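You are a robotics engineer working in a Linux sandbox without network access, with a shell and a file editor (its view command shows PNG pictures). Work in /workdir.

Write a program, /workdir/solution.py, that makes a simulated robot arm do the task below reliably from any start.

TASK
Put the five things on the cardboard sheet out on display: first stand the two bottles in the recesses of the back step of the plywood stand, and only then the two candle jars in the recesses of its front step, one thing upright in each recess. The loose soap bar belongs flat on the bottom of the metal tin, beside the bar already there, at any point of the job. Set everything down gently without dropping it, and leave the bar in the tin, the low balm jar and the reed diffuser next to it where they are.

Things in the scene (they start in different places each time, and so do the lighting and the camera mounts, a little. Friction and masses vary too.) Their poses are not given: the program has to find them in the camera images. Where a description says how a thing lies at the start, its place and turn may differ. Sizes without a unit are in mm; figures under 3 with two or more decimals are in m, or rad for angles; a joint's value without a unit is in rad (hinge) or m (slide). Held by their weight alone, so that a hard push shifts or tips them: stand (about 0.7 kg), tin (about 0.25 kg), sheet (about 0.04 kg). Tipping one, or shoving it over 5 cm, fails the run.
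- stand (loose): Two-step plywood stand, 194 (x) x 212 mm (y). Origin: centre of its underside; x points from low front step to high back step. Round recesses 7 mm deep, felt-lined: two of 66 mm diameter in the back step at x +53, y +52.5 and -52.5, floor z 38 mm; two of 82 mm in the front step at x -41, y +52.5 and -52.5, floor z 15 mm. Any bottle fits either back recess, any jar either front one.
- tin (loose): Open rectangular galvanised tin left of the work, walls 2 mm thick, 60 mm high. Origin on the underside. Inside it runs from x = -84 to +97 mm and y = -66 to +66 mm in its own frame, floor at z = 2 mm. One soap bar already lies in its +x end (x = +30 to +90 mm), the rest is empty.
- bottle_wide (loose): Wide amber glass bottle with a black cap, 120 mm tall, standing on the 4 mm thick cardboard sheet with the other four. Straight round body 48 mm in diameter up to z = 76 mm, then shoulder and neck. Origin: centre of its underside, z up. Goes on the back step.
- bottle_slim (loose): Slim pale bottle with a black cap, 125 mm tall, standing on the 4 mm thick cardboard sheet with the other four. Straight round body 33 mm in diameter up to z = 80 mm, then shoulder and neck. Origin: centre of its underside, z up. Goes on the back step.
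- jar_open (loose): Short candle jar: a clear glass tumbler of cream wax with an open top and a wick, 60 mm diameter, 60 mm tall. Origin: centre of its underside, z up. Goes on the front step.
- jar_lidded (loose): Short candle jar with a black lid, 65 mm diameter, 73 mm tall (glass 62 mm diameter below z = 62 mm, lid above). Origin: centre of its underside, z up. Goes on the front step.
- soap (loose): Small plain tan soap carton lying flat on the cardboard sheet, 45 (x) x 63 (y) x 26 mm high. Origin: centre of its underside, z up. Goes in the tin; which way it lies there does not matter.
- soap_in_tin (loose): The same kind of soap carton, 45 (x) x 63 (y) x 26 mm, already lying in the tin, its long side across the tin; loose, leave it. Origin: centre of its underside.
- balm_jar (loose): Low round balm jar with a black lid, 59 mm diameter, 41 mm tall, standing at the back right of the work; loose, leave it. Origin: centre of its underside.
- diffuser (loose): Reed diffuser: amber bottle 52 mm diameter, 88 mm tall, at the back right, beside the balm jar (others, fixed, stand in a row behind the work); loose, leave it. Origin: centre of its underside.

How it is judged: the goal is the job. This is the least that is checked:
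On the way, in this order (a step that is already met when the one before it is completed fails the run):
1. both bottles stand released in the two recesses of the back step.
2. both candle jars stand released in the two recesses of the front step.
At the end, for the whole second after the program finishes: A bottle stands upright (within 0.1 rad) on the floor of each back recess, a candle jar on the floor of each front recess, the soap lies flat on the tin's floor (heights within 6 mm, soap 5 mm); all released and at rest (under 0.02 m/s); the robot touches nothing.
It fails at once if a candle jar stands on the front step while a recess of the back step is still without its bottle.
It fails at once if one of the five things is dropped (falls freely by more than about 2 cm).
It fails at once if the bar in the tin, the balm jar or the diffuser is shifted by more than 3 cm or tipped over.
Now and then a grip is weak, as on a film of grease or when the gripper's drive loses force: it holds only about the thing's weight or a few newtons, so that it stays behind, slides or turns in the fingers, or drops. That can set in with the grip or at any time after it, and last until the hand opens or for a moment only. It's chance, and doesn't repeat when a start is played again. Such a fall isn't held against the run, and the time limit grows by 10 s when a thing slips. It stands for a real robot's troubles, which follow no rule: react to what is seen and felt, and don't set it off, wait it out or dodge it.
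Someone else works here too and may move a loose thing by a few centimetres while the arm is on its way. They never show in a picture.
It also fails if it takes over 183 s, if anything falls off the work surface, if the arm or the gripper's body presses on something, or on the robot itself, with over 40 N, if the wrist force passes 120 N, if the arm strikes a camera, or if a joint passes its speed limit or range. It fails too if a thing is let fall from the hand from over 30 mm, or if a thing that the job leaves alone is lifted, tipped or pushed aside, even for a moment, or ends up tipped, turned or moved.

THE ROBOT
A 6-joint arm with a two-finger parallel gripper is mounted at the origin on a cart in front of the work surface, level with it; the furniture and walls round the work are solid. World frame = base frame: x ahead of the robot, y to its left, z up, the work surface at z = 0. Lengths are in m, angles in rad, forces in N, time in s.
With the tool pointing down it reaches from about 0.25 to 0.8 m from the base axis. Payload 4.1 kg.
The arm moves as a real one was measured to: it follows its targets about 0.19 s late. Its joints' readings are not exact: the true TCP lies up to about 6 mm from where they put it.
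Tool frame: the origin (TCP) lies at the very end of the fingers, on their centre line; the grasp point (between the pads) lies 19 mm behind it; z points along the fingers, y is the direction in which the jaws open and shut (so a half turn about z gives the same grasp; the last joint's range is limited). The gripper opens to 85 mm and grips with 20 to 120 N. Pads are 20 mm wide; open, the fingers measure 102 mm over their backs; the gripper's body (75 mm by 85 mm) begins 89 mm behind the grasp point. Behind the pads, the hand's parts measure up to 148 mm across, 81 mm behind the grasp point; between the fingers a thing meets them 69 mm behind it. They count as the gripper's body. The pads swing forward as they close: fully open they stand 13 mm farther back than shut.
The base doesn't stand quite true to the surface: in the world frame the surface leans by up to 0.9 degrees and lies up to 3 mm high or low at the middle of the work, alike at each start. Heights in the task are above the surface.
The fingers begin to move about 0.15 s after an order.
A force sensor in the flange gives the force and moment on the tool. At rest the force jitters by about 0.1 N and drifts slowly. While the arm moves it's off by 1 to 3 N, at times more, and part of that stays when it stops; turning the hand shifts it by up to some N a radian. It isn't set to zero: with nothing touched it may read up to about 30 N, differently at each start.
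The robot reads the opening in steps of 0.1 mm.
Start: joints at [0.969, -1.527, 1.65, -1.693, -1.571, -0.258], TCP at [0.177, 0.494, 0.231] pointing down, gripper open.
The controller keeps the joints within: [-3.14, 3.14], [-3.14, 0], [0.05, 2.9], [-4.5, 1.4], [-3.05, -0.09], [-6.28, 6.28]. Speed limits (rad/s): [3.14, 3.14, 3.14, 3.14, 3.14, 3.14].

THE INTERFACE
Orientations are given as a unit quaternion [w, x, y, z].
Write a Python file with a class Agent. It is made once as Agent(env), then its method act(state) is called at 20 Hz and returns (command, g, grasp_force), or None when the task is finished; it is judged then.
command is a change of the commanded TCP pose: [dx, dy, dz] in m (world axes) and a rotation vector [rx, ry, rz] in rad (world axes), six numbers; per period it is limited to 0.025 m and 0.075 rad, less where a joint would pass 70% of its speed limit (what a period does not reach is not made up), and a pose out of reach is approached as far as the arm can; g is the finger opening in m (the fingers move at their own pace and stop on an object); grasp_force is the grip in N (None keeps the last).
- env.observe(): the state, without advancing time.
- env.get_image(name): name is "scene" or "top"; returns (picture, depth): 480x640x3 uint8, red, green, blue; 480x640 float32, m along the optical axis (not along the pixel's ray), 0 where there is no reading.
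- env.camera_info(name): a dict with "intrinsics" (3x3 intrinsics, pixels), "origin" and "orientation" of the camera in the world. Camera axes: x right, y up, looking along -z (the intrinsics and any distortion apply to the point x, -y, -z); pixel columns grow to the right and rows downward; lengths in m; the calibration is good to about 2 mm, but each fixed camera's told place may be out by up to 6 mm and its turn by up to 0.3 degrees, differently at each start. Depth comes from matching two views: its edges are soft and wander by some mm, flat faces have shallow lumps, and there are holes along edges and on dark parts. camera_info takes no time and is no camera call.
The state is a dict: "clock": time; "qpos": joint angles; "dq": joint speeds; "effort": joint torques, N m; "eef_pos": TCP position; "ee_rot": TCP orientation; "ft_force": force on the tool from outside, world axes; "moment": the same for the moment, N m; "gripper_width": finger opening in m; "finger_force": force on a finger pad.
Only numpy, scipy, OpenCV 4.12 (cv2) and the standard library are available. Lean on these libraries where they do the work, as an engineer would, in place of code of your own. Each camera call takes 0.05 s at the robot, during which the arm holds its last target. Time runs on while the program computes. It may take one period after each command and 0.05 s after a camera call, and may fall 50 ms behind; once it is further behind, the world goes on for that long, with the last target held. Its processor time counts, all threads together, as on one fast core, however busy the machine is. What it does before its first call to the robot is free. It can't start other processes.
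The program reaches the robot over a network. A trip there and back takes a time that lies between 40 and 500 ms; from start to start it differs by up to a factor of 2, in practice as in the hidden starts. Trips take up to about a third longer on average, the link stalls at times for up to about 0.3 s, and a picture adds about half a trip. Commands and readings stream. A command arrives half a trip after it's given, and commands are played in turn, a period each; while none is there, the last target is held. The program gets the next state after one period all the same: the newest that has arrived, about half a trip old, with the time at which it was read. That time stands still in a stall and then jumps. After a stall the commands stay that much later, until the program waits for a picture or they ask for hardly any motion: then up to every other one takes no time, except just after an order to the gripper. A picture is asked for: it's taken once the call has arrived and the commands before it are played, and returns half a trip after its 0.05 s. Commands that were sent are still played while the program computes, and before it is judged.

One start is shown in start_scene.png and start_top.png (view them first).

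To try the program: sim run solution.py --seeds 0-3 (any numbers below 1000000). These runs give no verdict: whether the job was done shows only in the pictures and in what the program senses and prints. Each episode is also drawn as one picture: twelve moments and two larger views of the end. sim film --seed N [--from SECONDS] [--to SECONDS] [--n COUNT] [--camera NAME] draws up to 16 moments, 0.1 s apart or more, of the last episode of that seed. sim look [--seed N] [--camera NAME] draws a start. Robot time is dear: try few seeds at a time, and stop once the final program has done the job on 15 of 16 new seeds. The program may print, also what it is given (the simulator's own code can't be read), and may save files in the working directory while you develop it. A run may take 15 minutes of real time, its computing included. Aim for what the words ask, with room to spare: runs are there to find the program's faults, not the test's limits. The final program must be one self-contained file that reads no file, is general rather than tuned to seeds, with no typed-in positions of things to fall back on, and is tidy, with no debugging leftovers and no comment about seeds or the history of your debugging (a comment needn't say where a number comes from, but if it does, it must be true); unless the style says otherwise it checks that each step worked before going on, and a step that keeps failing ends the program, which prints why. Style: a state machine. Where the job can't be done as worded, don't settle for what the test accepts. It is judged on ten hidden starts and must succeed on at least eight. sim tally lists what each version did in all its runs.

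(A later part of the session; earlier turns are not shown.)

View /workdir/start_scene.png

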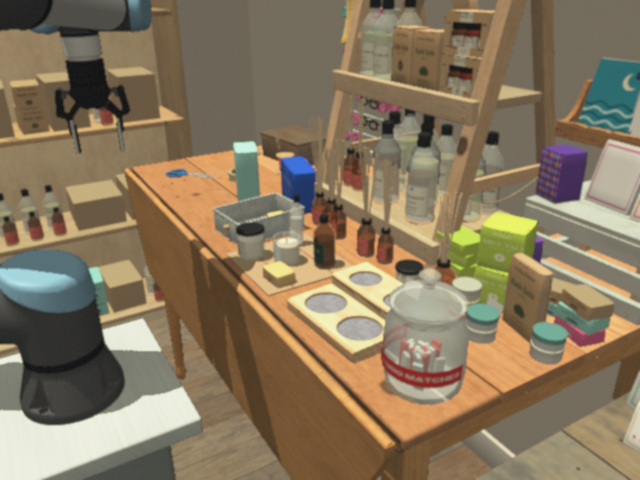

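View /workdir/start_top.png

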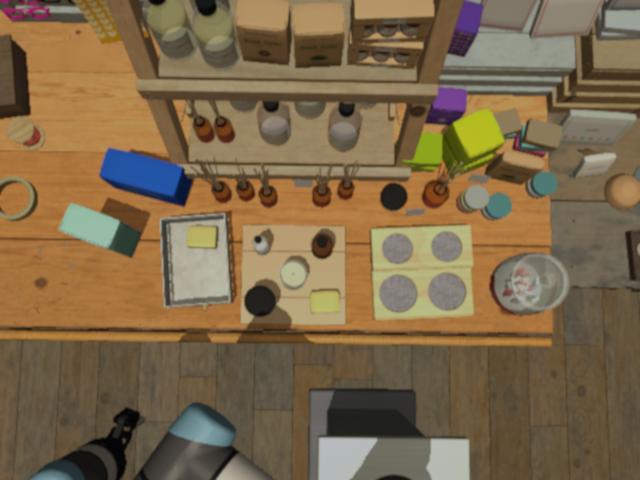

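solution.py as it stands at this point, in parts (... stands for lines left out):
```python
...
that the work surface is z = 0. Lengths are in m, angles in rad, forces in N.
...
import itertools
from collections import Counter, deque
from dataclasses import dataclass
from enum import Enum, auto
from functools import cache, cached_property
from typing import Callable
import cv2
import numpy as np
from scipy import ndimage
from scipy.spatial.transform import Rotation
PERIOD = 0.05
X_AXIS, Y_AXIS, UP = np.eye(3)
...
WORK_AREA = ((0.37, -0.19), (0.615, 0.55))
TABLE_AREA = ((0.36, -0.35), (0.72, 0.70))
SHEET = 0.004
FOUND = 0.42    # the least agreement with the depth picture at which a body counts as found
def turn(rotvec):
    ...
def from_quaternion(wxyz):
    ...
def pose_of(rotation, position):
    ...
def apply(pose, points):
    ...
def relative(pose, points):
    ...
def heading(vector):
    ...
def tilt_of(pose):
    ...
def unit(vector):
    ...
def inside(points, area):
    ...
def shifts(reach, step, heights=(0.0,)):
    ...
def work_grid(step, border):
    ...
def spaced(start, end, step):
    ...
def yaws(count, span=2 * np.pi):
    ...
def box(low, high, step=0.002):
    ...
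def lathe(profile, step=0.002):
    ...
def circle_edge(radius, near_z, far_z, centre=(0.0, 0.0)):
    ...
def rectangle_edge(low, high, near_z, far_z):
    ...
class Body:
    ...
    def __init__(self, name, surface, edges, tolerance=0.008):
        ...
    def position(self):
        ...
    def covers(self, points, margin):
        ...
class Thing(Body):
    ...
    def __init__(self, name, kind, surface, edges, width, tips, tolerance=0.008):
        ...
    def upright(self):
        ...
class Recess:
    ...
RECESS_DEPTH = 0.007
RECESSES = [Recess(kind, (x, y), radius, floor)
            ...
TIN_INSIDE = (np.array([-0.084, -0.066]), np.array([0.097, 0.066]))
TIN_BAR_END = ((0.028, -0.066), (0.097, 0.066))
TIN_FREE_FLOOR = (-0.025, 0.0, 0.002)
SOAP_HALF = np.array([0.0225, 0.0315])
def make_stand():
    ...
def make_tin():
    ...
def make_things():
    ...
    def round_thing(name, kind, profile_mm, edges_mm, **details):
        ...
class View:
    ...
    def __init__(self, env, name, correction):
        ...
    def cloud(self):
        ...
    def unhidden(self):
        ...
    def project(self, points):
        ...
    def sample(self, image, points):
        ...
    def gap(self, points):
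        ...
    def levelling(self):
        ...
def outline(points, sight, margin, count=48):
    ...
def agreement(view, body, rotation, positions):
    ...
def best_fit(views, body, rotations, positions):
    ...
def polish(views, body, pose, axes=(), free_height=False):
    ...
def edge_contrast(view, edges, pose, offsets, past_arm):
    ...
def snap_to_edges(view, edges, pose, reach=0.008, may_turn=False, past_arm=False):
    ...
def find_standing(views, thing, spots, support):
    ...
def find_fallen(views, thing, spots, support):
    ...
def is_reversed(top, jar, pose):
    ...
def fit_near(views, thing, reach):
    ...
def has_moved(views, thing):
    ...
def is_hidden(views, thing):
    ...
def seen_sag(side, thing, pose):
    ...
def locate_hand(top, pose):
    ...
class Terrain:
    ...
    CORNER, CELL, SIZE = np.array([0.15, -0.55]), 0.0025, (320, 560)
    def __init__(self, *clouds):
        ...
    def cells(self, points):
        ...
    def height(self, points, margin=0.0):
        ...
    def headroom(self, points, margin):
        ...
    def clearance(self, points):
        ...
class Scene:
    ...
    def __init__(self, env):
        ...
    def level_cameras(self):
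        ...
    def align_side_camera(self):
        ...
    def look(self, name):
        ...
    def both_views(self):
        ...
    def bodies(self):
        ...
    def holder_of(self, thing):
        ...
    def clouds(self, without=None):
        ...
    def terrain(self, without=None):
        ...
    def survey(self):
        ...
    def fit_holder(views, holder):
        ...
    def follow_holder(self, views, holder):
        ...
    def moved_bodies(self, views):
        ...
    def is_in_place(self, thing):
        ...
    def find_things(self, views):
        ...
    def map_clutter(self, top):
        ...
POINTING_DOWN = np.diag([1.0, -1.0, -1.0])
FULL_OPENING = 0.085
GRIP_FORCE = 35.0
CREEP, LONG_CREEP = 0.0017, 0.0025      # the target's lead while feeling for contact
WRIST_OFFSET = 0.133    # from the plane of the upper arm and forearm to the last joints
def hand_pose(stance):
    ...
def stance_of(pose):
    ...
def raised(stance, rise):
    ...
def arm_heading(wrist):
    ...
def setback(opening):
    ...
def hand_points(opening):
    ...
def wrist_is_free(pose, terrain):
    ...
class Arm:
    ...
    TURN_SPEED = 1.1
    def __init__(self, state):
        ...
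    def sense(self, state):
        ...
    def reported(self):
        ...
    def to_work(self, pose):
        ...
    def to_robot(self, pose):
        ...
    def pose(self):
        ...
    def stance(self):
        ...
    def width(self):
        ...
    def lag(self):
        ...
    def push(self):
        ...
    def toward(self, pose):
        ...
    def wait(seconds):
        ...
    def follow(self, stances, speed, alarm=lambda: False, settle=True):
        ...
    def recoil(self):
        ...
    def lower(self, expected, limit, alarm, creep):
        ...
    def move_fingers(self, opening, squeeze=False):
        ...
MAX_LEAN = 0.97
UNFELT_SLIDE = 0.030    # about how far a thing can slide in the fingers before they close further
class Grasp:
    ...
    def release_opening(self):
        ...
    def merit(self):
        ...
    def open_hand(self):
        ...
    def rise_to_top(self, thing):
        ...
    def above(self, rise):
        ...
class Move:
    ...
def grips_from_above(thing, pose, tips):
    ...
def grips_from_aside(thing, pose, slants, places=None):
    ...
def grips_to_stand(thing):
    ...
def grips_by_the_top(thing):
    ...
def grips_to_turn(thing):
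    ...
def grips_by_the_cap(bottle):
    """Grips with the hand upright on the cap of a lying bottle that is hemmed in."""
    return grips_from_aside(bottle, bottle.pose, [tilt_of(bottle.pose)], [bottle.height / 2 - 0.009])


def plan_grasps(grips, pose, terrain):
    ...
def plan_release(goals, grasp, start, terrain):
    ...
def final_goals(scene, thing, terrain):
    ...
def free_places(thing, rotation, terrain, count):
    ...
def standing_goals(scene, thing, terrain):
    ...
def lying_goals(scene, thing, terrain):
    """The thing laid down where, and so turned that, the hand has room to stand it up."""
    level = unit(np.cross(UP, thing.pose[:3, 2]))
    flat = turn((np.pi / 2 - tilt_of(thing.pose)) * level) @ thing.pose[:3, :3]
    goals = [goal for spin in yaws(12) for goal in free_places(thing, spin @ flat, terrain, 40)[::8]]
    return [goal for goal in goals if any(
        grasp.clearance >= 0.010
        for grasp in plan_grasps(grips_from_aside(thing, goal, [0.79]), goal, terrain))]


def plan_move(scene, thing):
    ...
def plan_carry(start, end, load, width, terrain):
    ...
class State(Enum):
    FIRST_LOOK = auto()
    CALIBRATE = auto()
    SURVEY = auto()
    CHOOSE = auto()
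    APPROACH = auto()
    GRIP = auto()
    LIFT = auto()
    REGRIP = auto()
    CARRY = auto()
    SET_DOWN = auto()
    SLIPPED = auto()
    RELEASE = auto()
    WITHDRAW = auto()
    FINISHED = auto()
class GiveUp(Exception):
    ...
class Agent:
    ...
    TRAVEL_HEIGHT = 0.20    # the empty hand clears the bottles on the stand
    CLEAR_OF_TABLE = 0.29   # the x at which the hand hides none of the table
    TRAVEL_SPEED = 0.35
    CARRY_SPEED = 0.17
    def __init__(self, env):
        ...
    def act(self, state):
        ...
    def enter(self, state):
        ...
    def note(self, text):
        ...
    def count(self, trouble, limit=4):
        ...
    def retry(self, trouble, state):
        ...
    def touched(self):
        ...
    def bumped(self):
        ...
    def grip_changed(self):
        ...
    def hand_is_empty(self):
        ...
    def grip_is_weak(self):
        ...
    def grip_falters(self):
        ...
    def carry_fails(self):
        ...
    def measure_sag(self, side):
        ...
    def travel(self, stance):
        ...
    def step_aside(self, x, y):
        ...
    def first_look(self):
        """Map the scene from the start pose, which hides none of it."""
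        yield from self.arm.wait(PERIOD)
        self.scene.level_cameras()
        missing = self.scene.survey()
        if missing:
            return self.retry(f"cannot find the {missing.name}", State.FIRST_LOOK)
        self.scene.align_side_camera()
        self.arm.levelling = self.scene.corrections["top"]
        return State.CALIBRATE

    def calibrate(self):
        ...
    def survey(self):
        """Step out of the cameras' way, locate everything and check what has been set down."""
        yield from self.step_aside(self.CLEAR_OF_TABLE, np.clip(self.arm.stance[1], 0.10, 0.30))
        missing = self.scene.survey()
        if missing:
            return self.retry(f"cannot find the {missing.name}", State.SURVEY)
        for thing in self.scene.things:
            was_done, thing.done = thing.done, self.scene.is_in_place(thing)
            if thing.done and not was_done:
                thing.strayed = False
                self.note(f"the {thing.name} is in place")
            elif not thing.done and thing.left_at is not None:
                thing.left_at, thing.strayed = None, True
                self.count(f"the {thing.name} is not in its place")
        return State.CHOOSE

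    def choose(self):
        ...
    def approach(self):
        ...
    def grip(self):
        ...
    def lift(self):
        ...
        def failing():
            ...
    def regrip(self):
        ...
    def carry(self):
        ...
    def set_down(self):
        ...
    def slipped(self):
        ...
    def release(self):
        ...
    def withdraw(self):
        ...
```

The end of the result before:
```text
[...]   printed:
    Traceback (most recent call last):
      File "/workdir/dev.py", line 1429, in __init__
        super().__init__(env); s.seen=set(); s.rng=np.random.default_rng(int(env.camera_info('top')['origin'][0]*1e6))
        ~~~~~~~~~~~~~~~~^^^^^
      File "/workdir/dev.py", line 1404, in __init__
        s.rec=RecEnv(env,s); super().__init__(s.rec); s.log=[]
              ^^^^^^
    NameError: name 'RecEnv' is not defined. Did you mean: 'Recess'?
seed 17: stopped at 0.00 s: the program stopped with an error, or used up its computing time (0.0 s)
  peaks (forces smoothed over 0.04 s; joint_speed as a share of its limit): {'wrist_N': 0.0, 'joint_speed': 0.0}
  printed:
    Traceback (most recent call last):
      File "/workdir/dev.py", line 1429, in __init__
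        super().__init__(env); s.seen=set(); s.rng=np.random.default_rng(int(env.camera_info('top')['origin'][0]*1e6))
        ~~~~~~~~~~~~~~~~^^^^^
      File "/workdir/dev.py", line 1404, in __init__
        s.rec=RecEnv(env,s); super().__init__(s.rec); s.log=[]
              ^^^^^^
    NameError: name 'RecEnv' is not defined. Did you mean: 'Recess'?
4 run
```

```bash
cd /workdir; cat - hooks.py > h2.py <<'E'

# ---- development logging
import pickle, os, time, traceback, warnings
np.set_printoptions(precision=1, suppress=True, linewidth=250)
class RecEnv:
    def __init__(s, env, ag): s.env=env; s.ag=ag; s.shots=[]
    def observe(s): return s.env.observe()
    def camera_info(s,n): return s.env.camera_info(n)
    def get_image(s,n):
        im=s.env.get_image(n); a=s.ag
        s.shots.append(dict(name=n,im=im,st=s.env.observe(),state=a.state.name,thing=a.move and a.move.thing.name,
            poses={b.name:None if b.pose is None else b.pose.copy() for b in a.scene.bodies()},
            held=None if a.move is None else a.arm.pose@a.move.grasp.in_hand, hand=a.arm.pose))
        return im
E
mv h2.py hooks.py
python3 - <<'E'
s=open('solution.py').read()
s=s.replace("    return grips_from_aside(bottle, bottle.pose, [tilt_of(bottle.pose)], [bottle.height / 2 - 0.009])","    cap = bottle.height / 2 - 0.009\n    return grips_from_aside(bottle, bottle.pose, [tilt_of(bottle.pose)], [cap])")
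s=s.replace("    goals = [goal for spin in yaws(12) for goal in free_places(thing, spin @ flat, terrain, 40)[::8]]","    goals = [goal for spin in yaws(12)\n             for goal in free_places(thing, spin @ flat, terrain, 40)[::8]]")
open('solution.py','w').write(s)
E
cat solution.py hooks.py shove.py > dev.py; sim run dev.py --seeds 14-17
```

```text
seed 14: ran (131.81 s, 6.92 s of it while the program computed)
  peaks (forces smoothed over 0.04 s; joint_speed as a share of its limit): {'wrist_N': 14.37, 'joint_speed': 0.46}
  printed:
           NUDGE soap
      10.7 s  the soap has been moved
           NUDGE tin
      30.4 s  the tin has been moved
           contact -2.1 sag 0
      39.8 s  the soap is in place
           off [-2.  -2.1]
           contact -0.2 sag 0
      57.7 s  the slim bottle is in place
           off [0.9 2.1]
           NUDGE stand
      72.7 s  the stand has been moved
           contact -1.4 sag 0
      81.8 s  the wide bottle is in place
           off [-0.3  0.9]
           NUDGE open jar
      84.7 s  the open jar has been moved
           NUDGE stand
     103.2 s  the stand has been moved
           contact -1.5 sag 0
     112.0 s  the lidded jar is in place
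           off [ 1.3 -0. ]
           contact -1.0 sag 0
     129.8 s  the open jar is in place
           off [1.2 0.1]
     130.4 s  all five things are in place
    key 366941
seed 15: ran (131.86 s, 7.13 s of it while the program computed)
  peaks (forces smoothed over 0.04 s; joint_speed as a share of its limit): {'wrist_N': 14.32, 'joint_speed': 0.4}
  printed:
           NUDGE soap
      10.4 s  the soap has been moved
           NUDGE tin
      34.8 s  the tin has been moved
           contact -0.2 sag 0
      44.8 s  the soap is in place
           off [-0.4 -0. ]
           contact 0.2 sag 0
      63.9 s  the slim bottle is in place
           off [1.2 0.1]
           NUDGE stand
      78.8 s  the stand has been moved
           contact -0.3 sag 0
      87.3 s  the wide bottle is in place
           off [0.5 0.5]
           NUDGE open jar
      89.9 s  the open jar has been moved
           NUDGE stand
     103.8 s  the stand has been moved
           contact 0.4 sag 0
     112.0 s  the lidded jar is in place
           off [ 0.9 -1.1]
           contact -0.5 sag 0
     129.8 s  the open jar is in place
           off [ 1.4 -0.2]
     130.4 s  all five things are in place
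    key 370698
seed 16: ran (113.39 s, 6.54 s of it while the program computed)
  peaks (forces smoothed over 0.04 s; joint_speed as a share of its limit): {'wrist_N': 15.4, 'joint_speed': 0.34}; upsets: ['stand was moved 20 mm at 4.4 s']
  printed:
           NUDGE soap
       9.9 s  the soap has been moved
           NUDGE tin
      24.2 s  the tin has been moved
           contact 1.8 sag 0
      32.4 s  the soap is in place
           off [-2. -4.]
           contact 0.3 sag 0
      50.2 s  the slim bottle is in place
           off [-1.   1.8]
           NUDGE stand
      60.0 s  the stand has been moved
           contact 0.1 sag 0
      68.3 s  the wide bottle is in place
           off [-1.1 -0.9]
           NUDGE open jar
      70.9 s  the open jar has been moved
           NUDGE stand
      84.8 s  the stand has been moved
           contact -0.3 sag 0
      94.2 s  the lidded jar is in place
           off [-0.2  2.1]
           contact 2.2 sag 0
     111.4 s  the open jar is in place
           off [-0.9  0.1]
     111.9 s  all five things are in place
    key 364877
seed 17: ran (125.47 s, 7.09 s of it while the program computed)
  peaks (forces smoothed over 0.04 s; joint_speed as a share of its limit): {'wrist_N': 17.67, 'joint_speed': 0.39}
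  printed:
           NUDGE soap
      14.7 s  the soap has been moved
           NUDGE tin
      31.0 s  the tin has been moved
           contact 1.0 sag 0
      39.8 s  the soap is in place
           off [ 5.6 -2.9]
           NUDGE stand
      51.1 s  the stand has been moved
           contact 1.9 sag 0
      59.7 s  the wide bottle is in place
           off [-0.7  3.2]
           contact 0.7 sag 0
      77.9 s  the slim bottle is in place
           off [-0.8  0.2]
           NUDGE open jar
      80.6 s  the open jar has been moved
           contact 0.6 sag 0
     102.9 s  the open jar is in place
           off [0.1 1.9]
           NUDGE stand
     114.6 s  the stand has been moved
           contact 0.5 sag 0
     123.4 s  the lidded jar is in place
           off [-0.   1.9]
     124.0 s  all five things are in place
    key 387845
seed 14 drawn, picture: /workdir/pics/film_39_14.png
seed 15 drawn, picture: /workdir/pics/film_39_15.png
seed 16 drawn, picture: /workdir/pics/film_39_16.png
seed 17 drawn, picture: /workdir/pics/film_39_17.png
4 run
```

```bash
cd /workdir; wc solution.py; python3 -m pyflakes solution.py 2>&1 | head; sed -n 385,640p solution.py
```

```bash
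cd /workdir; sed -n 640,1160p solution.py
```

```text
 1402  7290 62610 solution.py
    """The best (score, pose) of a thing the right way up, among spots seen from the top."""
    top = views[0]
    ground = support.height(spots)
    rise = spots[:, 2] - ground
    near = (rise > 0.6 * thing.height) & (rise < thing.height + 0.015)
    if not near.any():
        return 0.0, None
    square = thing.kind == "soap"
    middles = np.column_stack([spots[near, :2], ground[near] + thing.height / 2])
    _, pose = best_fit([top], thing, yaws(16 if square else 1, np.pi), middles)
    score, pose = polish([top], thing, pose, [UP] if square else [])
    if thing.strayed:
        level_score, _ = polish(views, thing, pose, free_height=True)
        askew_score, askew = polish(views, thing, pose, [X_AXIS, Y_AXIS], free_height=True)
        if tilt_of(askew) > 0.11 and askew_score > level_score + 0.06:
            return best_fit([top], thing, [askew[:3, :3]], askew[None, :3, 3])
    return score, snap_to_edges(top, thing.edges, pose, may_turn=square)[1]


def find_fallen(views, thing, spots, support):
    """The best (score, pose) of a thing that leans on something or lies on its side."""
    top = views[0]
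    spots = spots[spots[:, 2] - support.height(spots, 0.0075) > 0.014][::2]
    if not len(spots):
        return 0.0, None
    fits = []
    tilts = (0.4, 0.8, 1.2, np.pi / 2, 1.9)
    for tilt, roll in itertools.product(tilts, yaws(2 if thing.kind == "soap" else 1, np.pi)):
        rotation = turn(tilt * Y_AXIS) @ roll
        points = thing.points @ rotation.T
        above_middle = points[np.linalg.norm(points[:, :2], axis=1) < 0.004, 2].max()
        middles = spots - above_middle * UP
        middles = middles[middles[:, 2] + points[:, 2].min() > -0.008]
        if len(middles):
            fits.append(best_fit([top], thing, yaws(24) @ rotation, middles))
    if not fits:
        return 0.0, None
    _, pose = max(fits, key=lambda fit: fit[0])
    _, pose = polish(views, thing, pose, [UP, unit(np.cross(UP, pose[:3, 2]))], free_height=True)
    score, _ = best_fit([top], thing, [pose[:3, :3]], pose[None, :3, 3])
    if thing.kind == "jar" and tilt_of(pose) > 1 and is_reversed(top, thing, pose):
        pose = pose @ pose_of(turn(np.pi * Y_AXIS), np.zeros(3))
    return score, pose


def is_reversed(top, jar, pose):
    """Whether a lying jar's top is at the other end: the top is the end that is not pale wax."""
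    across = unit(np.cross(UP, pose[:3, 2]))
    ridge = pose[:3, 3] + 0.4 * jar.width * UP + np.outer(spaced(-0.015, 0.015, 0.003), across)
    along = np.array([-1, 0, 1]) * (jar.height / 2 - 0.008)
    foot, middle, head = top.sample(top.lab, ridge + along[:, None, None] * pose[:3, 2]).mean(1)
    return np.linalg.norm(foot - middle) > np.linalg.norm(head - middle)


def fit_near(views, thing, reach):
    """The best agreement of a thing within reach of where it was."""
    return best_fit(views, thing, [thing.pose[:3, :3]], thing.position + shifts(reach, 0.005))[0]


def has_moved(views, thing):
    return fit_near(views, thing, 0.045) > max(fit_near(views, thing, 0.005), 0.03) + 0.12


def is_hidden(views, thing):
    return fit_near(views, thing, 0.005) < 0.2


def seen_sag(side, thing, pose):
    """How far below the underside of an upright pose the side camera still sees the thing."""
    toward = unit((side.origin - pose[:3, 3]) * [1, 1, 0])
    foot = apply(pose, thing.points[thing.points[:, 2] < 0.001 - thing.height / 2])
    front = foot[(foot @ toward).argmax()] + np.outer([-0.004, 0, 0.004], np.cross(toward, UP))
    sags = np.arange(-0.004, 0.045, 0.001)
    there = (np.abs(side.gap(front - sags[:, None, None] * UP)) < 0.007).sum(1) >= 2
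    return max(sags[np.r_[there[:-1], False].argmin()], 0.0)


def locate_hand(top, pose):
    """The true minus the given TCP of an open hand whose axis points at the top camera.

    The cap of the wrist gives the height, the two dark knuckles beside it give the place.
    """
    cap = -0.365
    local = relative(pose, top.cloud)
    on_cap = (np.linalg.norm(local[..., :2], axis=-1) < 0.02) & (abs(local[..., 2] - cap) < 0.03)
    if on_cap.sum() < 200:
        return None
    seen = pose_of(pose[:3, :3], apply(pose, (np.median(local[on_cap, 2]) - cap) * UP))
    edges = rectangle_edge((-0.0125, -0.073), (0.0125, 0.073), -0.095, -0.095)
    contrast, seen = snap_to_edges(top, edges[abs(edges[:, 1]) > 0.055], seen, reach=0.018)
    return seen[:3, 3] - pose[:3, 3] if contrast > 0.4 else None


class Terrain:
    """A height map of obstacles."""

    CORNER, CELL, SIZE = np.array([0.15, -0.55]), 0.0025, (320, 560)

    def __init__(self, *clouds):
        self.heights = np.full(self.SIZE, SHEET, np.float32)
        for points in clouds:
            np.maximum.at(self.heights, self.cells(points), np.float32(points[:, 2]))
        self.grown = {}

    def cells(self, points):
        index = np.rint((points[..., :2] - self.CORNER) / self.CELL).astype(int)
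        return tuple(np.moveaxis(np.clip(index, 0, np.array(self.SIZE) - 1), -1, 0))

    def height(self, points, margin=0.0):
        """The highest obstacle within the margin of each point."""
        size = 2 * round(margin / self.CELL) + 1
        if size not in self.grown:
            disc = cv2.getStructuringElement(cv2.MORPH_ELLIPSE, (size, size))
            self.grown[size] = cv2.dilate(self.heights, disc)
        return self.grown[size][self.cells(points)]

    def headroom(self, points, margin):
        return (points[..., 2] - self.height(points, margin)).min(-1)

    def clearance(self, points):
        """The sideways room, up to 2 cm, within which points stay above the obstacles."""
        room = 0.0
        for margin in (0.0025, 0.005, 0.0075, 0.010, 0.015, 0.020):
            if self.headroom(points, margin) < 0.002:
                break
            room = margin
        return room


class Scene:
    """Where everything is, kept up to date from the two cameras."""

    def __init__(self, env):
        self.env = env
        self.stand, self.tin = make_stand(), make_tin()
        self.bar_end = box((*TIN_BAR_END[0], 0), (*TIN_BAR_END[1], 0.028))[:, :3]
        self.things = make_things()
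        self.corrections = {}
        self.furnishings = None     # what stood round the work at the start
        self.clutter = None         # points of all that was last seen and has no model

    def level_cameras(self):
        for name in ("top", "scene"):
            self.corrections[name] = View(self.env, name, np.eye(4)).levelling()

    def align_side_camera(self):
        """Shift the side camera until it shows the bodies where the top camera found them."""
        side = self.look("scene")
        offsets = shifts(0.016, 0.001)
        scores = sum(agreement(side, body, body.pose[:3, :3], body.position + offsets)
                     for body in self.bodies())
        self.corrections["scene"][:3, 3] -= offsets[scores.argmax()]

    def look(self, name):
        return View(self.env, name, self.corrections[name])

    def both_views(self):
        return [self.look("top"), self.look("scene")]

    def bodies(self):
        return [self.stand, self.tin, *self.things]

    def holder_of(self, thing):
        return self.tin if thing.kind == "soap" else self.stand

    def clouds(self, without=None):
        return [apply(self.tin.pose, self.bar_end)] + [
            apply(body.pose, body.points) for body in self.bodies() if body is not without]

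    def terrain(self, without=None):
        return Terrain(self.clutter, *self.clouds(without))

    def survey(self):
        """Locate everything while the arm hides nothing. Returns what is missing, or None."""
        strays = any(thing.strayed for thing in self.things)
        views = self.both_views() if strays else [self.look("top")]
        for holder in (self.stand, self.tin):
            score, _, pose = self.fit_holder(views[:1], holder)
            if score < 0.25:    # low, because what stands on the stand hides much of it
                return holder
            holder.pose = pose
        missing = self.find_things(views)
        if missing is None:
            self.map_clutter(views[0])
        return missing

    @staticmethod
    def fit_holder(views, holder):
        """(Score, contrast, pose) of the stand or tin: anywhere at first, later near by."""
        if holder.pose is None:
            places, angles = work_grid(0.010, 0.05), spaced(-0.4, 0.4, 0.08)
        else:
            places = holder.position + shifts(0.056, 0.007)
            angles = heading(holder.pose[:, 0]) + spaced(-0.24, 0.24, 0.08)
        _, pose = best_fit(views, holder, turn(np.outer(angles, UP)), places)
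        score, pose = polish(views, holder, pose, [UP])
        return score, *snap_to_edges(views[0], holder.edges, pose, may_turn=True, past_arm=True)

    def follow_holder(self, views, holder):
        """Check the stand or the tin past the arm. If it has moved, follow it and say True."""
        score, contrast, pose = self.fit_holder(views, holder)
        unmoved, _ = snap_to_edges(views[0], holder.edges, holder.pose, 0.00125, past_arm=True)
        motion = pose @ np.linalg.inv(holder.pose)
        points = apply(holder.pose, holder.probes[:, :3])
        shift = np.linalg.norm(apply(motion, points) - points, axis=1).max()
        if score < 0.1 or shift < 0.008 or contrast < 1.15 * unmoved:
            return False
        holder.pose = pose
        for thing in self.things:
            if thing.done and self.holder_of(thing) is holder:
                thing.pose = motion @ thing.pose
        return True

    def moved_bodies(self, views):
        """The bodies that are seen to be no longer where they were."""
        return ([holder for holder in (self.stand, self.tin) if self.follow_holder(views, holder)]
                + [thing for thing in self.things if not thing.done and has_moved(views, thing)])

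    def is_in_place(self, thing):
        """Whether the soap lies flat in the tin, or a thing stands where it was set in a recess."""
        at = relative(self.holder_of(thing).pose, thing.position)
        if thing.kind == "soap":
            return thing.upright and inside(at, TIN_INSIDE) and at[2] < thing.height
        if thing.left_at is None or not thing.upright:
            return False
        radius = next(recess.radius for recess in RECESSES if recess.kind == thing.kind)
        play = np.clip(radius - thing.width / 2 - 0.003, 0.007, 0.011)
        return np.linalg.norm((at - thing.left_at)[:2]) < play + (0.004 if thing.done else 0)

    def find_things(self, views):
        """Locate the five things, standing or else fallen. Returns a missing one, or None."""
        spots = views[0].cloud[::2, ::2]
        if self.furnishings is None:
            spots = spots[inside(spots, WORK_AREA)]
        else:
            spots = spots[inside(spots, TABLE_AREA)]
            spots = spots[self.furnishings.height(spots, 0.020) < 0.012]
        on_bar = inside(relative(self.tin.pose, spots), TIN_BAR_END) & (spots[:, 2] < 0.04)
        spots = spots[~on_bar]
        support = Terrain(*(apply(body.pose, body.points) for body in (self.stand, self.tin)))
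        for thing in sorted(self.things, key=lambda thing: thing.strayed):
            score, pose = find_standing(views, thing, spots, support)
            if thing.strayed and score < 0.85 or score < FOUND:
                fallen_score, fallen = find_fallen(views, thing, spots, support)
                if fallen_score > score + 0.05 and (tilt_of(fallen) > 0.3 or score < FOUND):
                    score, pose = fallen_score, fallen
            if score < FOUND:
                return thing
            thing.pose = pose
            spots = spots[~thing.covers(spots, 0.006)]
        return None

    def map_clutter(self, top):
        known = np.zeros(top.depth.shape, np.uint8)
        pixels = np.rint(top.project(np.vstack(self.clouds()))[0]).astype(int)
        known[tuple(np.clip(pixels[:, ::-1], 0, np.subtract(known.shape, 1)).T)] = 1
```

```text
        known[tuple(np.clip(pixels[:, ::-1], 0, np.subtract(known.shape, 1)).T)] = 1
        points = top.cloud[cv2.dilate(known, np.ones((11, 11), np.uint8)) == 0]
        self.clutter = points[(points[:, 2] > 0.012) & (points[:, 0] > TABLE_AREA[0][0])]
        if self.furnishings is None:
            self.furnishings = Terrain(self.clutter)


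# --------------------------------------------------------------------------------- arm

POINTING_DOWN = np.diag([1.0, -1.0, -1.0])
FULL_OPENING = 0.085
GRIP_FORCE = 35.0
CREEP, LONG_CREEP = 0.0017, 0.0025      # the target's lead while feeling for contact
WRIST_OFFSET = 0.133    # from the plane of the upper arm and forearm to the last joints


def hand_pose(stance):
    """The tool pose of a stance: (x, y, z, lean about x, lean about y, spin about the tool)."""
    return pose_of(turn([*stance[3:5], 0]) @ turn(stance[5] * UP) @ POINTING_DOWN, stance[:3])


def stance_of(pose):
    lean = Rotation.align_vectors(pose[:3, 2], -UP)[0]
    return np.r_[pose[:3, 3], lean.as_rotvec()[:2], heading(lean.inv().apply(pose[:3, 0]))]


def raised(stance, rise):
    return stance + np.r_[rise * UP, 0, 0, 0]


def arm_heading(wrist):
    """The direction in which the arm stretches to have its wrist at a point."""
    return heading(wrist) - np.arcsin(WRIST_OFFSET / np.linalg.norm(wrist[:2]))


def setback(opening):
    """How far behind the TCP the fingertips stand at an opening."""
    return 0.013 * (opening / FULL_OPENING) ** 2.7


@cache
def hand_points(opening):
    """Points on the outside of the gripper, in the tool frame."""
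    inner, tip = opening / 2, -setback(opening)
    finger = np.vstack([
        box((-0.011, inner, tip - 0.080), (0.011, inner + 0.0085, tip), 0.008),
        box((-0.011, inner, tip - 0.080), (0.011, inner + 0.012, tip - 0.045), 0.012),
        box((-0.018, inner, -0.160), (0.018, max(inner + 0.032, 0.062), tip - 0.080), 0.015)])
    body = lathe([(0, -0.250), (0.043, -0.250), (0.043, -0.108), (0, -0.108)], 0.018)
    return np.vstack([finger[:, :3], finger[:, :3] * [1, -1, 1], body[:, :3]])


def wrist_is_free(pose, terrain):
    """Whether the arm reaches a tool pose with ease and its wrist stays above the obstacles."""
    along = pose[:3, 2]
    centre = pose[:3, 3] - 0.308 * along
    if np.linalg.norm(centre[:2]) < 0.2:
        return False
    left = turn(arm_heading(centre) * UP) @ Y_AXIS
    middle = centre - 0.100 * unit(np.cross(along, left))
    forearm = middle - WRIST_OFFSET * left
    shoulder = 0.163 * UP
    joints = np.array([centre + 0.05 * along, centre, centre - 0.03 * along, middle,
                       (middle + forearm) / 2, forearm])
    return (0.23 < np.linalg.norm(forearm - shoulder) < 0.78
            and terrain.headroom(joints, 0.06) > 0.065)


class Arm:
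    """Moves the hand through stances of the work frame. Motions are generators of commands."""

    TURN_SPEED = 1.1

    def __init__(self, state):
        self.state = state
        self.commanded = self.reported()
        self.levelling = np.eye(4)
        self.offsets = np.zeros((2, 3))     # true minus reported TCP: at y = 0, and per m of y
        self.opening = FULL_OPENING
        self.forces = deque(maxlen=16)

    def sense(self, state):
        self.state = state
        self.forces.append(np.asarray(state["ft_force"]))

    def reported(self):
        return pose_of(from_quaternion(self.state["ee_rot"]), self.state["eef_pos"])

    def to_work(self, pose):
        pose = self.levelling @ pose
        pose[:3, 3] += self.offsets[0] + self.offsets[1] * pose[1, 3]
        return pose

    def to_robot(self, pose):
        position = pose[:3, 3] - self.offsets[0]
        position -= self.offsets[1] * position[1] / (1 + self.offsets[1, 1])
        return np.linalg.inv(self.levelling) @ pose_of(pose[:3, :3], position)

    @property
    def pose(self):
        """The measured tool pose."""
        return self.to_work(self.reported())

    @property
    def stance(self):
        """The commanded stance."""
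        return stance_of(self.to_work(self.commanded))

    @property
    def width(self):
        return self.state["gripper_width"]

    def lag(self):
        """How far the hand is from its target."""
        difference = self.reported() - self.commanded
        return np.linalg.norm(difference[:3, 3]) + 0.05 * np.linalg.norm(difference[:3, :3])

    def push(self):
        """The force that has come on in the last moments, free of the sensor's offset."""
        earlier = list(self.forces)[:max(len(self.forces) - 5, 1)]
        return self.forces[-1] - np.median(earlier, axis=0)

    def toward(self, pose):
        """The command that takes the target toward a tool pose."""
        rotation, position = self.commanded[:3, :3], self.commanded[:3, 3]
        goal = self.to_robot(pose)
        shift = goal[:3, 3] - position
        rotvec = Rotation.from_matrix(goal[:3, :3] @ rotation.T).as_rotvec()
        excess = max(1, np.linalg.norm(shift) / 0.024, np.linalg.norm(rotvec) / 0.07)
        self.commanded = pose_of(turn(rotvec / excess) @ rotation, position + shift / excess)
        return np.r_[shift, rotvec] / excess

    @staticmethod
    def wait(seconds):
        for _ in range(round(seconds / PERIOD)):
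            yield np.zeros(6)

    def follow(self, stances, speed, alarm=lambda: False, settle=True):
        """Move smoothly through stances. Returns False if the alarm stopped the motion."""
        path = np.vstack([self.stance, stances])
        steps = np.diff(path, axis=0)
        durations = np.maximum(np.linalg.norm(steps[:, :3], axis=1) / speed,
                               np.linalg.norm(steps[:, 3:], axis=1) / self.TURN_SPEED)
        times = np.r_[0, np.cumsum(durations + 1e-6)]
        ticks = np.arange(-4, times[-1] / PERIOD + 5) * PERIOD
        samples = np.column_stack([np.interp(ticks, times, column) for column in path.T])
        for _ in range(2):
            samples = ndimage.uniform_filter1d(samples, 5, axis=0, mode="nearest")
        for stance in samples[1:]:
            yield self.toward(hand_pose(stance))
            if alarm():
                return False
        for waited in range(80 if settle else 0):
            if waited == 40 and np.abs(self.state["dq"]).max() < 0.01:
                self.commanded = self.reported()    # a command was cut short: make up the rest
            yield self.toward(hand_pose(path[-1]))
            if alarm():
                return False
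            if self.lag() < 0.001:
                break
        return True

    def recoil(self):
        """Take the target back to where the hand was last read, and let it come to rest."""
        pose = self.pose
        for _ in range(12):
            yield self.toward(pose)

    def lower(self, expected, limit, alarm, creep):
        """Go down, ever slower toward the expected height, until something is felt.

        There the target leads the measured hand by only `creep`, which bounds the force
        whatever the delay.
        Returns the height of the contact, or None at the limit or the alarm.
        """
        target = self.to_work(self.commanded)
        self.forces = deque(list(self.forces)[-3:], self.forces.maxlen)
        for _ in range(round(20 / PERIOD)):
            height = self.pose[2, 3]
            if self.push()[2] > 4:
                yield from self.recoil()
                return height
            if height < limit + 0.0005 or alarm():
                break
            lead = np.clip(creep + 0.4 * (height - expected - 0.003), creep, 0.016)
            target[2, 3] = min(target[2, 3], max(target[2, 3] - lead / 8, height - lead, limit))
            yield self.toward(target)
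        return None

    def move_fingers(self, opening, squeeze=False):
        """Move the fingers gently to an opening, or on to a grip, and wait until they rest."""
        for self.opening in spaced(self.width, opening, 0.06 * PERIOD):
            yield np.zeros(6)
        if squeeze:
            self.opening = 0.0
        start, readings = self.state["clock"], {}
        while self.state["clock"] < start + 2.5:
            yield np.zeros(6)
            now = self.state["clock"]
            readings[now] = self.width
            recent = [width for clock, width in readings.items() if clock > now - 0.18]
            arrived = (abs(self.width - self.opening) < 0.002 or now > start + 1.2
                       or squeeze and self.state["finger_force"] > 0.7 * GRIP_FORCE)
            if arrived and len(recent) > 2 and np.ptp(recent) < 0.0003:
                return


# ---------------------------------------------------------------------------- planning

MAX_LEAN = 0.97
UNFELT_SLIDE = 0.030    # about how far a thing can slide in the fingers before they close further


@dataclass
class Grasp:
    stance: np.ndarray
    in_hand: np.ndarray     # the thing's pose in the tool frame
    width: float
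    opening: float
    clearance: float        # sideways room round the open hand

    @property
    def release_opening(self):
        return min(self.width + 0.018, self.opening)

    @property
    def merit(self):
        """High for room on both sides of the fingers, a deep grip and little spin."""
        inner = (self.opening - self.width) / 2
        return (min(self.clearance, inner) + 0.5 * (self.clearance + inner)
                - 0.1 * self.stance[2] - 0.001 * abs(self.stance[5]))

    def open_hand(self):
        """Points of the open hand round the thing."""
        return apply(hand_pose(self.stance), hand_points(self.opening))

    def rise_to_top(self, thing):
        """The height above the grip at which the open fingertips pass the thing's top."""
        return apply(thing.pose, thing.points)[:, 2].max() - self.open_hand()[:, 2].min()

    def above(self, rise):
        """The stance at a height above the grip, on the line along which the hand comes in."""
        along_axis = self.in_hand[2, 2] < -0.99
        back = -hand_pose(self.stance)[:3, 2] if along_axis else UP
        return self.stance + np.r_[rise * back / back[2], 0, 0, 0]


@dataclass
class Move:
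    thing: Thing
    grasp: Grasp
    goals: Callable         # gives the poses in which the thing may be left


def grips_from_above(thing, pose, tips):
    """(Tool pose, width) of the grips along the thing's own axis, with the tips at a height.

    A round thing that stands askew is gripped across its lean, so that the jaws align it.
    """
    square = thing.kind == "soap"
    gripped = thing.points[thing.points[:, 2] > tips - thing.height / 2]
    for spin in yaws(4 if square else 32):
        width = np.ptp(gripped @ spin[:, 1])
        hand = pose @ pose_of(spin @ POINTING_DOWN, (tips - setback(width) - thing.height / 2) * UP)
        if square or abs(hand[2, 1]) >= 0.75 * np.sin(tilt_of(pose)) - 0.001:
            yield hand, width


def grips_from_aside(thing, pose, slants, places=None):
    """(Tool pose, width) of grips with level jaws and the tool slanted off the thing's axis.

    The places are heights along the axis from the middle; by default, where it balances.
    """
    places = places or [-0.014 if thing.kind == "bottle" else 0.0]
    axis = pose[:3, 2]
    level = unit(np.cross(UP, axis))
    for place, slant in itertools.product(places, slants):
        gripped = thing.points[abs(thing.points[:, 2] - place) < 0.011]
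        width = np.ptp(gripped @ (level @ pose[:3, :3]))
        along = -turn(-slant * level) @ axis
        for jaws, reach in itertools.product((level, -level), (0.018, 0.012, 0.006, 0.0)):
            tcp = pose[:3, 3] + place * axis + (reach + setback(width)) * along
            yield pose_of(np.column_stack([np.cross(jaws, along), jaws, along]), tcp), width


def grips_to_stand(thing):
    """The grips by which a thing can be stood up without the hand leaning too far."""
    if tilt_of(thing.pose) < 0.6:
        return grips_from_above(thing, thing.pose, thing.tips)
    return grips_from_aside(thing, thing.pose, (0.79, 0.62, 0.95))


def grips_by_the_top(thing):
    """Shallow grips on a standing thing that is hemmed in."""
    return grips_from_above(thing, thing.pose, thing.height - 0.015)


def grips_to_turn(thing):
    """Grips with the hand upright on a lying thing."""
    places = [-0.014, -0.040, 0.005] if thing.kind == "bottle" else None
    return grips_from_aside(thing, thing.pose, [tilt_of(thing.pose)], places)


def grips_by_the_cap(bottle):
    """Grips with the hand upright on the cap of a lying bottle that is hemmed in."""
    cap = bottle.height / 2 - 0.009
    return grips_from_aside(bottle, bottle.pose, [tilt_of(bottle.pose)], [cap])


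def plan_grasps(grips, pose, terrain):
    """The grips that can be made on a thing at a pose, best first."""
    grasps = []
    for hand, width in grips:
        stance, width = stance_of(hand), round(width, 3)
        if (np.linalg.norm(stance[3:5]) > MAX_LEAN or width > FULL_OPENING - 0.012
                or not wrist_is_free(hand, terrain)):
            continue
        shut = terrain.clearance(apply(hand, hand_points(width)))
        for spare in (0.030, 0.015) if shut else ():
            opening = min(width + spare, FULL_OPENING)
            clearance = min(shut, terrain.clearance(apply(hand, hand_points(opening))))
            if clearance:
                grasps.append(Grasp(stance, np.linalg.inv(hand) @ pose, width, opening, clearance))
    return sorted(grasps, key=lambda grasp: -grasp.merit)


def plan_release(goals, grasp, start, terrain):
    """The (stance, goal) with the most room and the least travel, or None."""
    best, best_merit = None, -np.inf
    for goal in goals:
        hand = goal @ np.linalg.inv(grasp.in_hand)
        clearance = terrain.clearance(apply(hand, hand_points(grasp.release_opening)))
        stance = stance_of(hand)
        merit = (min(clearance, 0.015) - 0.002 * np.linalg.norm((stance - start)[3:])
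                 - 0.005 * np.linalg.norm((stance - start)[:2]))
        if (clearance > 0.004 and merit > best_merit and np.linalg.norm(stance[3:5]) < MAX_LEAN
                and wrist_is_free(hand, terrain)):
            best, best_merit = (stance, goal), merit
    return best


def final_goals(scene, thing, terrain):
    """The thing in the tin or in a free recess.

    Unless it is at one already, it takes the farther recess, so that the next need not pass it.
    """
    holder = scene.holder_of(thing)
    if thing.kind == "soap":
        feet = [TIN_FREE_FLOOR]
    else:
        feet = [(*recess.centre, recess.floor) for recess in RECESSES if recess.kind == thing.kind]
    feet = [foot for foot in apply(holder.pose, feet)
            if terrain.height(foot, 0.040) < foot[2] + RECESS_DEPTH + 0.002]
    distances = [np.linalg.norm((foot - thing.position)[:2]) for foot in feet]
    if len(feet) > 1:
        feet = [feet[np.argmin(distances) if min(distances) < 0.05 else np.argmax(distances)]]
    return [pose_of(holder.pose[:3, :3] @ spin, foot + thing.height / 2 * UP)
            for foot in feet for spin in yaws(4 if thing.kind == "soap" else 24)]


def free_places(thing, rotation, terrain, count):
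    """The nearest poses, so turned, in which the thing rests on the sheet or the bare table."""
    points = thing.probes[:300, :3] @ rotation.T
    places = work_grid(0.015, 0.055) + (SHEET - points[:, 2].min()) * UP
    places = places[terrain.height(places[:, None] + points, 0.010).max(1) < SHEET + 0.001]
    nearest = np.linalg.norm(places - thing.position, axis=1).argsort()[:count]
    return [pose_of(rotation, place) for place in places[nearest]]


def standing_goals(scene, thing, terrain):
    """The thing stood up in a free place, to be gripped afresh."""
    return [goal for spin in yaws(12) for goal in free_places(thing, spin, terrain, 40)[::4]]


def lying_goals(scene, thing, terrain):
    """The thing laid down where, and so turned that, the hand has room to stand it up."""
    level = unit(np.cross(UP, thing.pose[:3, 2]))
    flat = turn((np.pi / 2 - tilt_of(thing.pose)) * level) @ thing.pose[:3, :3]
    goals = [goal for spin in yaws(12)
             for goal in free_places(thing, spin @ flat, terrain, 40)[::8]]
    return [goal for goal in goals if any(
        grasp.clearance >= 0.010
        for grasp in plan_grasps(grips_from_aside(thing, goal, [0.79]), goal, terrain))]


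def plan_move(scene, thing):
    """The Move that takes a thing to its place or, if it has fallen, a step toward it."""
    terrain = scene.terrain(without=thing)
    ways = [(grips_to_stand, final_goals)]
    if not thing.upright:
        ways.append((grips_to_stand, standing_goals))
    if tilt_of(thing.pose) < 0.6:
        ways.append((grips_by_the_top, final_goals))
    else:
        ways.append((grips_to_turn, lying_goals))
        if thing.kind == "bottle":
            ways.append((grips_by_the_cap, lying_goals))
    for grips, goals in ways:
        grasps = plan_grasps(grips(thing), thing.pose, terrain)[:6]
        poses = goals(scene, thing, terrain) if grasps else []
        for grasp in grasps:
            if plan_release(poses, grasp, grasp.stance, terrain):
                return Move(thing, grasp, goals)
    return None


def plan_carry(start, end, load, width, terrain):
    """Stances that take a load (points in the tool frame) low over the obstacles to above end."""
    travel = end - start
    count = int(max(np.linalg.norm(travel[:2]) / 0.010, np.linalg.norm(travel[3:]) / 0.1)) + 2
    share = np.linspace(0, 1, count)[:, None]
    straight = start + share * travel
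    turns = np.array([hand_pose(stance)[:3, :3].T for stance in straight])
    load, hand = load @ turns, hand_points(width) @ turns
    sideways = turn(heading(travel) * UP) @ Y_AXIS
    front, back = min(start[0], end[0], 0.44), max(start[0], end[0], 0.56)
    best, best_cost = None, np.inf
    for bow in (0, -0.03, 0.03, -0.06, 0.06, -0.09, 0.09):
        path = straight.copy()
        path[:, :3] += bow * np.sin(np.pi * share) * sideways
        path[:, 0] = path[:, 0].clip(front, back)
        at = path[:, None, :3]
        path[:, 2] += np.maximum(UNFELT_SLIDE - terrain.headroom(at + load, 0.0125),
                                 0.012 - terrain.headroom(at + hand, 0.0100))
        run = np.r_[0, np.cumsum(np.linalg.norm(np.diff(path[:, :2], axis=0), axis=1) + 0.001)]
        path[:, 2] = (path[:, 2] - 1.2 * np.abs(run - run[:, None])).max(1)
        cost = np.trapezoid(0.03 + path[:, 2] + load[..., 2].min(1), run)
        if cost < best_cost:
            best, best_cost = path, cost
    return best


# ----------------------------------------------------------------------- state machine

class State(Enum):
    FIRST_LOOK = auto()
    CALIBRATE = auto()
    SURVEY = auto()
    CHOOSE = auto()
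    APPROACH = auto()
    GRIP = auto()
    LIFT = auto()
    REGRIP = auto()
    CARRY = auto()
    SET_DOWN = auto()
    SLIPPED = auto()
    RELEASE = auto()
    WITHDRAW = auto()
    FINISHED = auto()


class GiveUp(Exception):
    """A step keeps failing."""


class Agent:
    """Each state is the method of its name, which yields commands and returns the next state."""

    TRAVEL_HEIGHT = 0.20    # the empty hand clears the bottles on the stand
    CLEAR_OF_TABLE = 0.29   # the x at which the hand hides none of the table
    TRAVEL_SPEED = 0.35
    CARRY_SPEED = 0.17

    def __init__(self, env):
        self.env = env
        self.scene = Scene(env)
        self.arm = None
        self.troubles = Counter()
        self.move = None            # the Move under way
        self.held_width = None      # the finger opening as the grip was made
        self.sag = 0.0              # how far the held thing may have slid down in the fingers
        self.release_stance = None
        self.goal = None
        self.enter(State.FIRST_LOOK)

    def act(self, state):
        self.arm = self.arm or Arm(state)
        self.arm.sense(state)
        while self.state is not State.FINISHED:
            try:
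                return next(self.routine), self.arm.opening, GRIP_FORCE
            except StopIteration as ended:
                self.enter(ended.value)
            except GiveUp as reason:
                self.note(f"giving up: {reason}")
                self.enter(State.FINISHED)
        return None

    def enter(self, state):
        self.state = state
        if state is not State.FINISHED:
            self.routine = getattr(self, state.name.lower())()

    def note(self, text):
        print(f"{self.arm.state['clock']:6.1f} s  {text}")

    def count(self, trouble, limit=4):
        """Note a failed step, and give up if it has failed too often."""
        self.note(trouble)
        self.troubles[trouble] += 1
        if self.troubles[trouble] >= limit:
            raise GiveUp(f"{trouble}, {limit} times")

    def retry(self, trouble, state):
        self.count(trouble)
        return state

    def touched(self):
        return np.linalg.norm(self.arm.push()) > 6

    def bumped(self):
        return np.linalg.norm(self.arm.push()) > 12

    def grip_changed(self):
        return not -0.002 < self.arm.width - self.held_width < 0.004

    def hand_is_empty(self):
        return self.arm.width < 0.004

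    def grip_is_weak(self):
        return self.arm.state["finger_force"] < 0.8 * GRIP_FORCE
```

```bash
cd /workdir; python3 - <<'E'
s=open('solution.py').read()
def rep(a,b,n=1):
    global s
    assert s.count(a)==n,(a,s.count(a))
    s=s.replace(a,b)
rep('''        """The commanded stance."""
        return stance_of(self.to_work(self.commanded))
''','''        """The commanded stance, its spin counted on without a jump at half a turn."""
        stance = stance_of(self.to_work(self.commanded))
        stance[5] += 2 * np.pi * round((self.spin - stance[5]) / (2 * np.pi))
        return stance
''')
rep("        self.opening = FULL_OPENING\n","        self.spin = 0.0\n        self.opening = FULL_OPENING\n")
rep('''        for stance in samples[1:]:
''','''        self.forget_forces()
        for stance in samples[1:]:
            self.spin = stance[5]
''')
rep("        self.forces = deque(list(self.forces)[-3:], self.forces.maxlen)\n","        self.forget_forces()\n")
rep('''    def push(self):''','''    def forget_forces(self):
        while len(self.forces) > 3:
            self.forces.popleft()

    def push(self):''')
rep('''        There the target leads the measured hand by only `creep`, which bounds the force
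        whatever the delay.
        Returns the height of the contact, or None at the limit or the alarm.
''','''        There the target leads the measured hand by only `creep`, which bounds the force whatever
        the delay. Returns the height of the contact, or None at the limit or the alarm.
''')
rep('''        missing = self.scene.survey()
        if missing:
            return self.retry(f"cannot find the {missing.name}", State.SURVEY)
        for thing in self.scene.things:
            was_done, thing.done = thing.done, self.scene.is_in_place(thing)
''','''        scene = self.scene
        missing = scene.survey()
        if not missing and not all(scene.is_in_place(t) for t in scene.things if t.done):
            missing = scene.survey()    # look twice before undoing finished work
        if missing:
            return self.retry(f"cannot find the {missing.name}", State.SURVEY)
        for thing in scene.things:
            was_done, thing.done = thing.done, scene.is_in_place(thing)
''')
rep("min(start[0], end[0], 0.44), max(start[0], end[0], 0.56)","min(start[0], end[0], CARRY_LANE[0]), max(start[0], end[0], CARRY_LANE[1])")
rep("MAX_LEAN = 0.97\n","MAX_LEAN = 0.97\nCARRY_LANE = (0.44, 0.56)   # in x: detours keep away from the table's edge and the back row\n")
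open('solution.py','w').write(s)
E
awk 'length>100' solution.py; sim run solution.py --seeds 100-103
```

```text
seed 100: ran (100.52 s, 4.89 s of it while the program computed)
  peaks (forces smoothed over 0.04 s; joint_speed as a share of its limit): {'wrist_N': 18.15, 'joint_speed': 0.41}
  printed:
      26.8 s  the soap is in place
      45.0 s  the wide bottle is in place
      62.2 s  the slim bottle is in place
      80.7 s  the open jar is in place
      98.6 s  the lidded jar is in place
      99.1 s  all five things are in place
seed 101: ran (115.7 s, 5.18 s of it while the program computed)
  peaks (forces smoothed over 0.04 s; joint_speed as a share of its limit): {'wrist_N': 17.56, 'joint_speed': 0.27}
  printed:
      31.4 s  the soap is in place
      49.4 s  the wide bottle is in place
      72.4 s  the slim bottle is in place
      95.3 s  the lidded jar is in place
     113.6 s  the open jar is in place
     114.3 s  all five things are in place
seed 102: ran (122.56 s, 5.26 s of it while the program computed)
  peaks (forces smoothed over 0.04 s; joint_speed as a share of its limit): {'wrist_N': 17.77, 'joint_speed': 0.42}; upsets: ['stand was moved 26 mm at 5.4 s']
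  printed:
      39.6 s  the soap is in place
      58.6 s  the wide bottle is in place
      77.0 s  the slim bottle is in place
      84.2 s  the grip on the lidded jar did not hold
      87.1 s  the grip on the lidded jar did not hold
     101.3 s  the lidded jar is in place
     120.4 s  the open jar is in place
     121.1 s  all five things are in place
seed 103: ran (119.44 s, 5.01 s of it while the program computed)
  peaks (forces smoothed over 0.04 s; joint_speed as a share of its limit): {'wrist_N': 18.23, 'joint_speed': 0.38}; upsets: ['stand was moved 18 mm at 3.0 s']
  printed:
      30.4 s  the soap is in place
      37.7 s  the grip on the wide bottle did not hold
      52.0 s  the wide bottle is in place
      70.4 s  the slim bottle is in place
      78.8 s  the grip on the lidded jar did not hold
      93.9 s  the lidded jar is in place
     117.4 s  the open jar is in place
     118.0 s  all five things are in place
seed 100 drawn, picture: /workdir/pics/film_43_100.png
seed 101 drawn, picture: /workdir/pics/film_43_101.png
seed 102 drawn, picture: /workdir/pics/film_43_102.png
seed 103 drawn, picture: /workdir/pics/film_43_103.png
4 run
```

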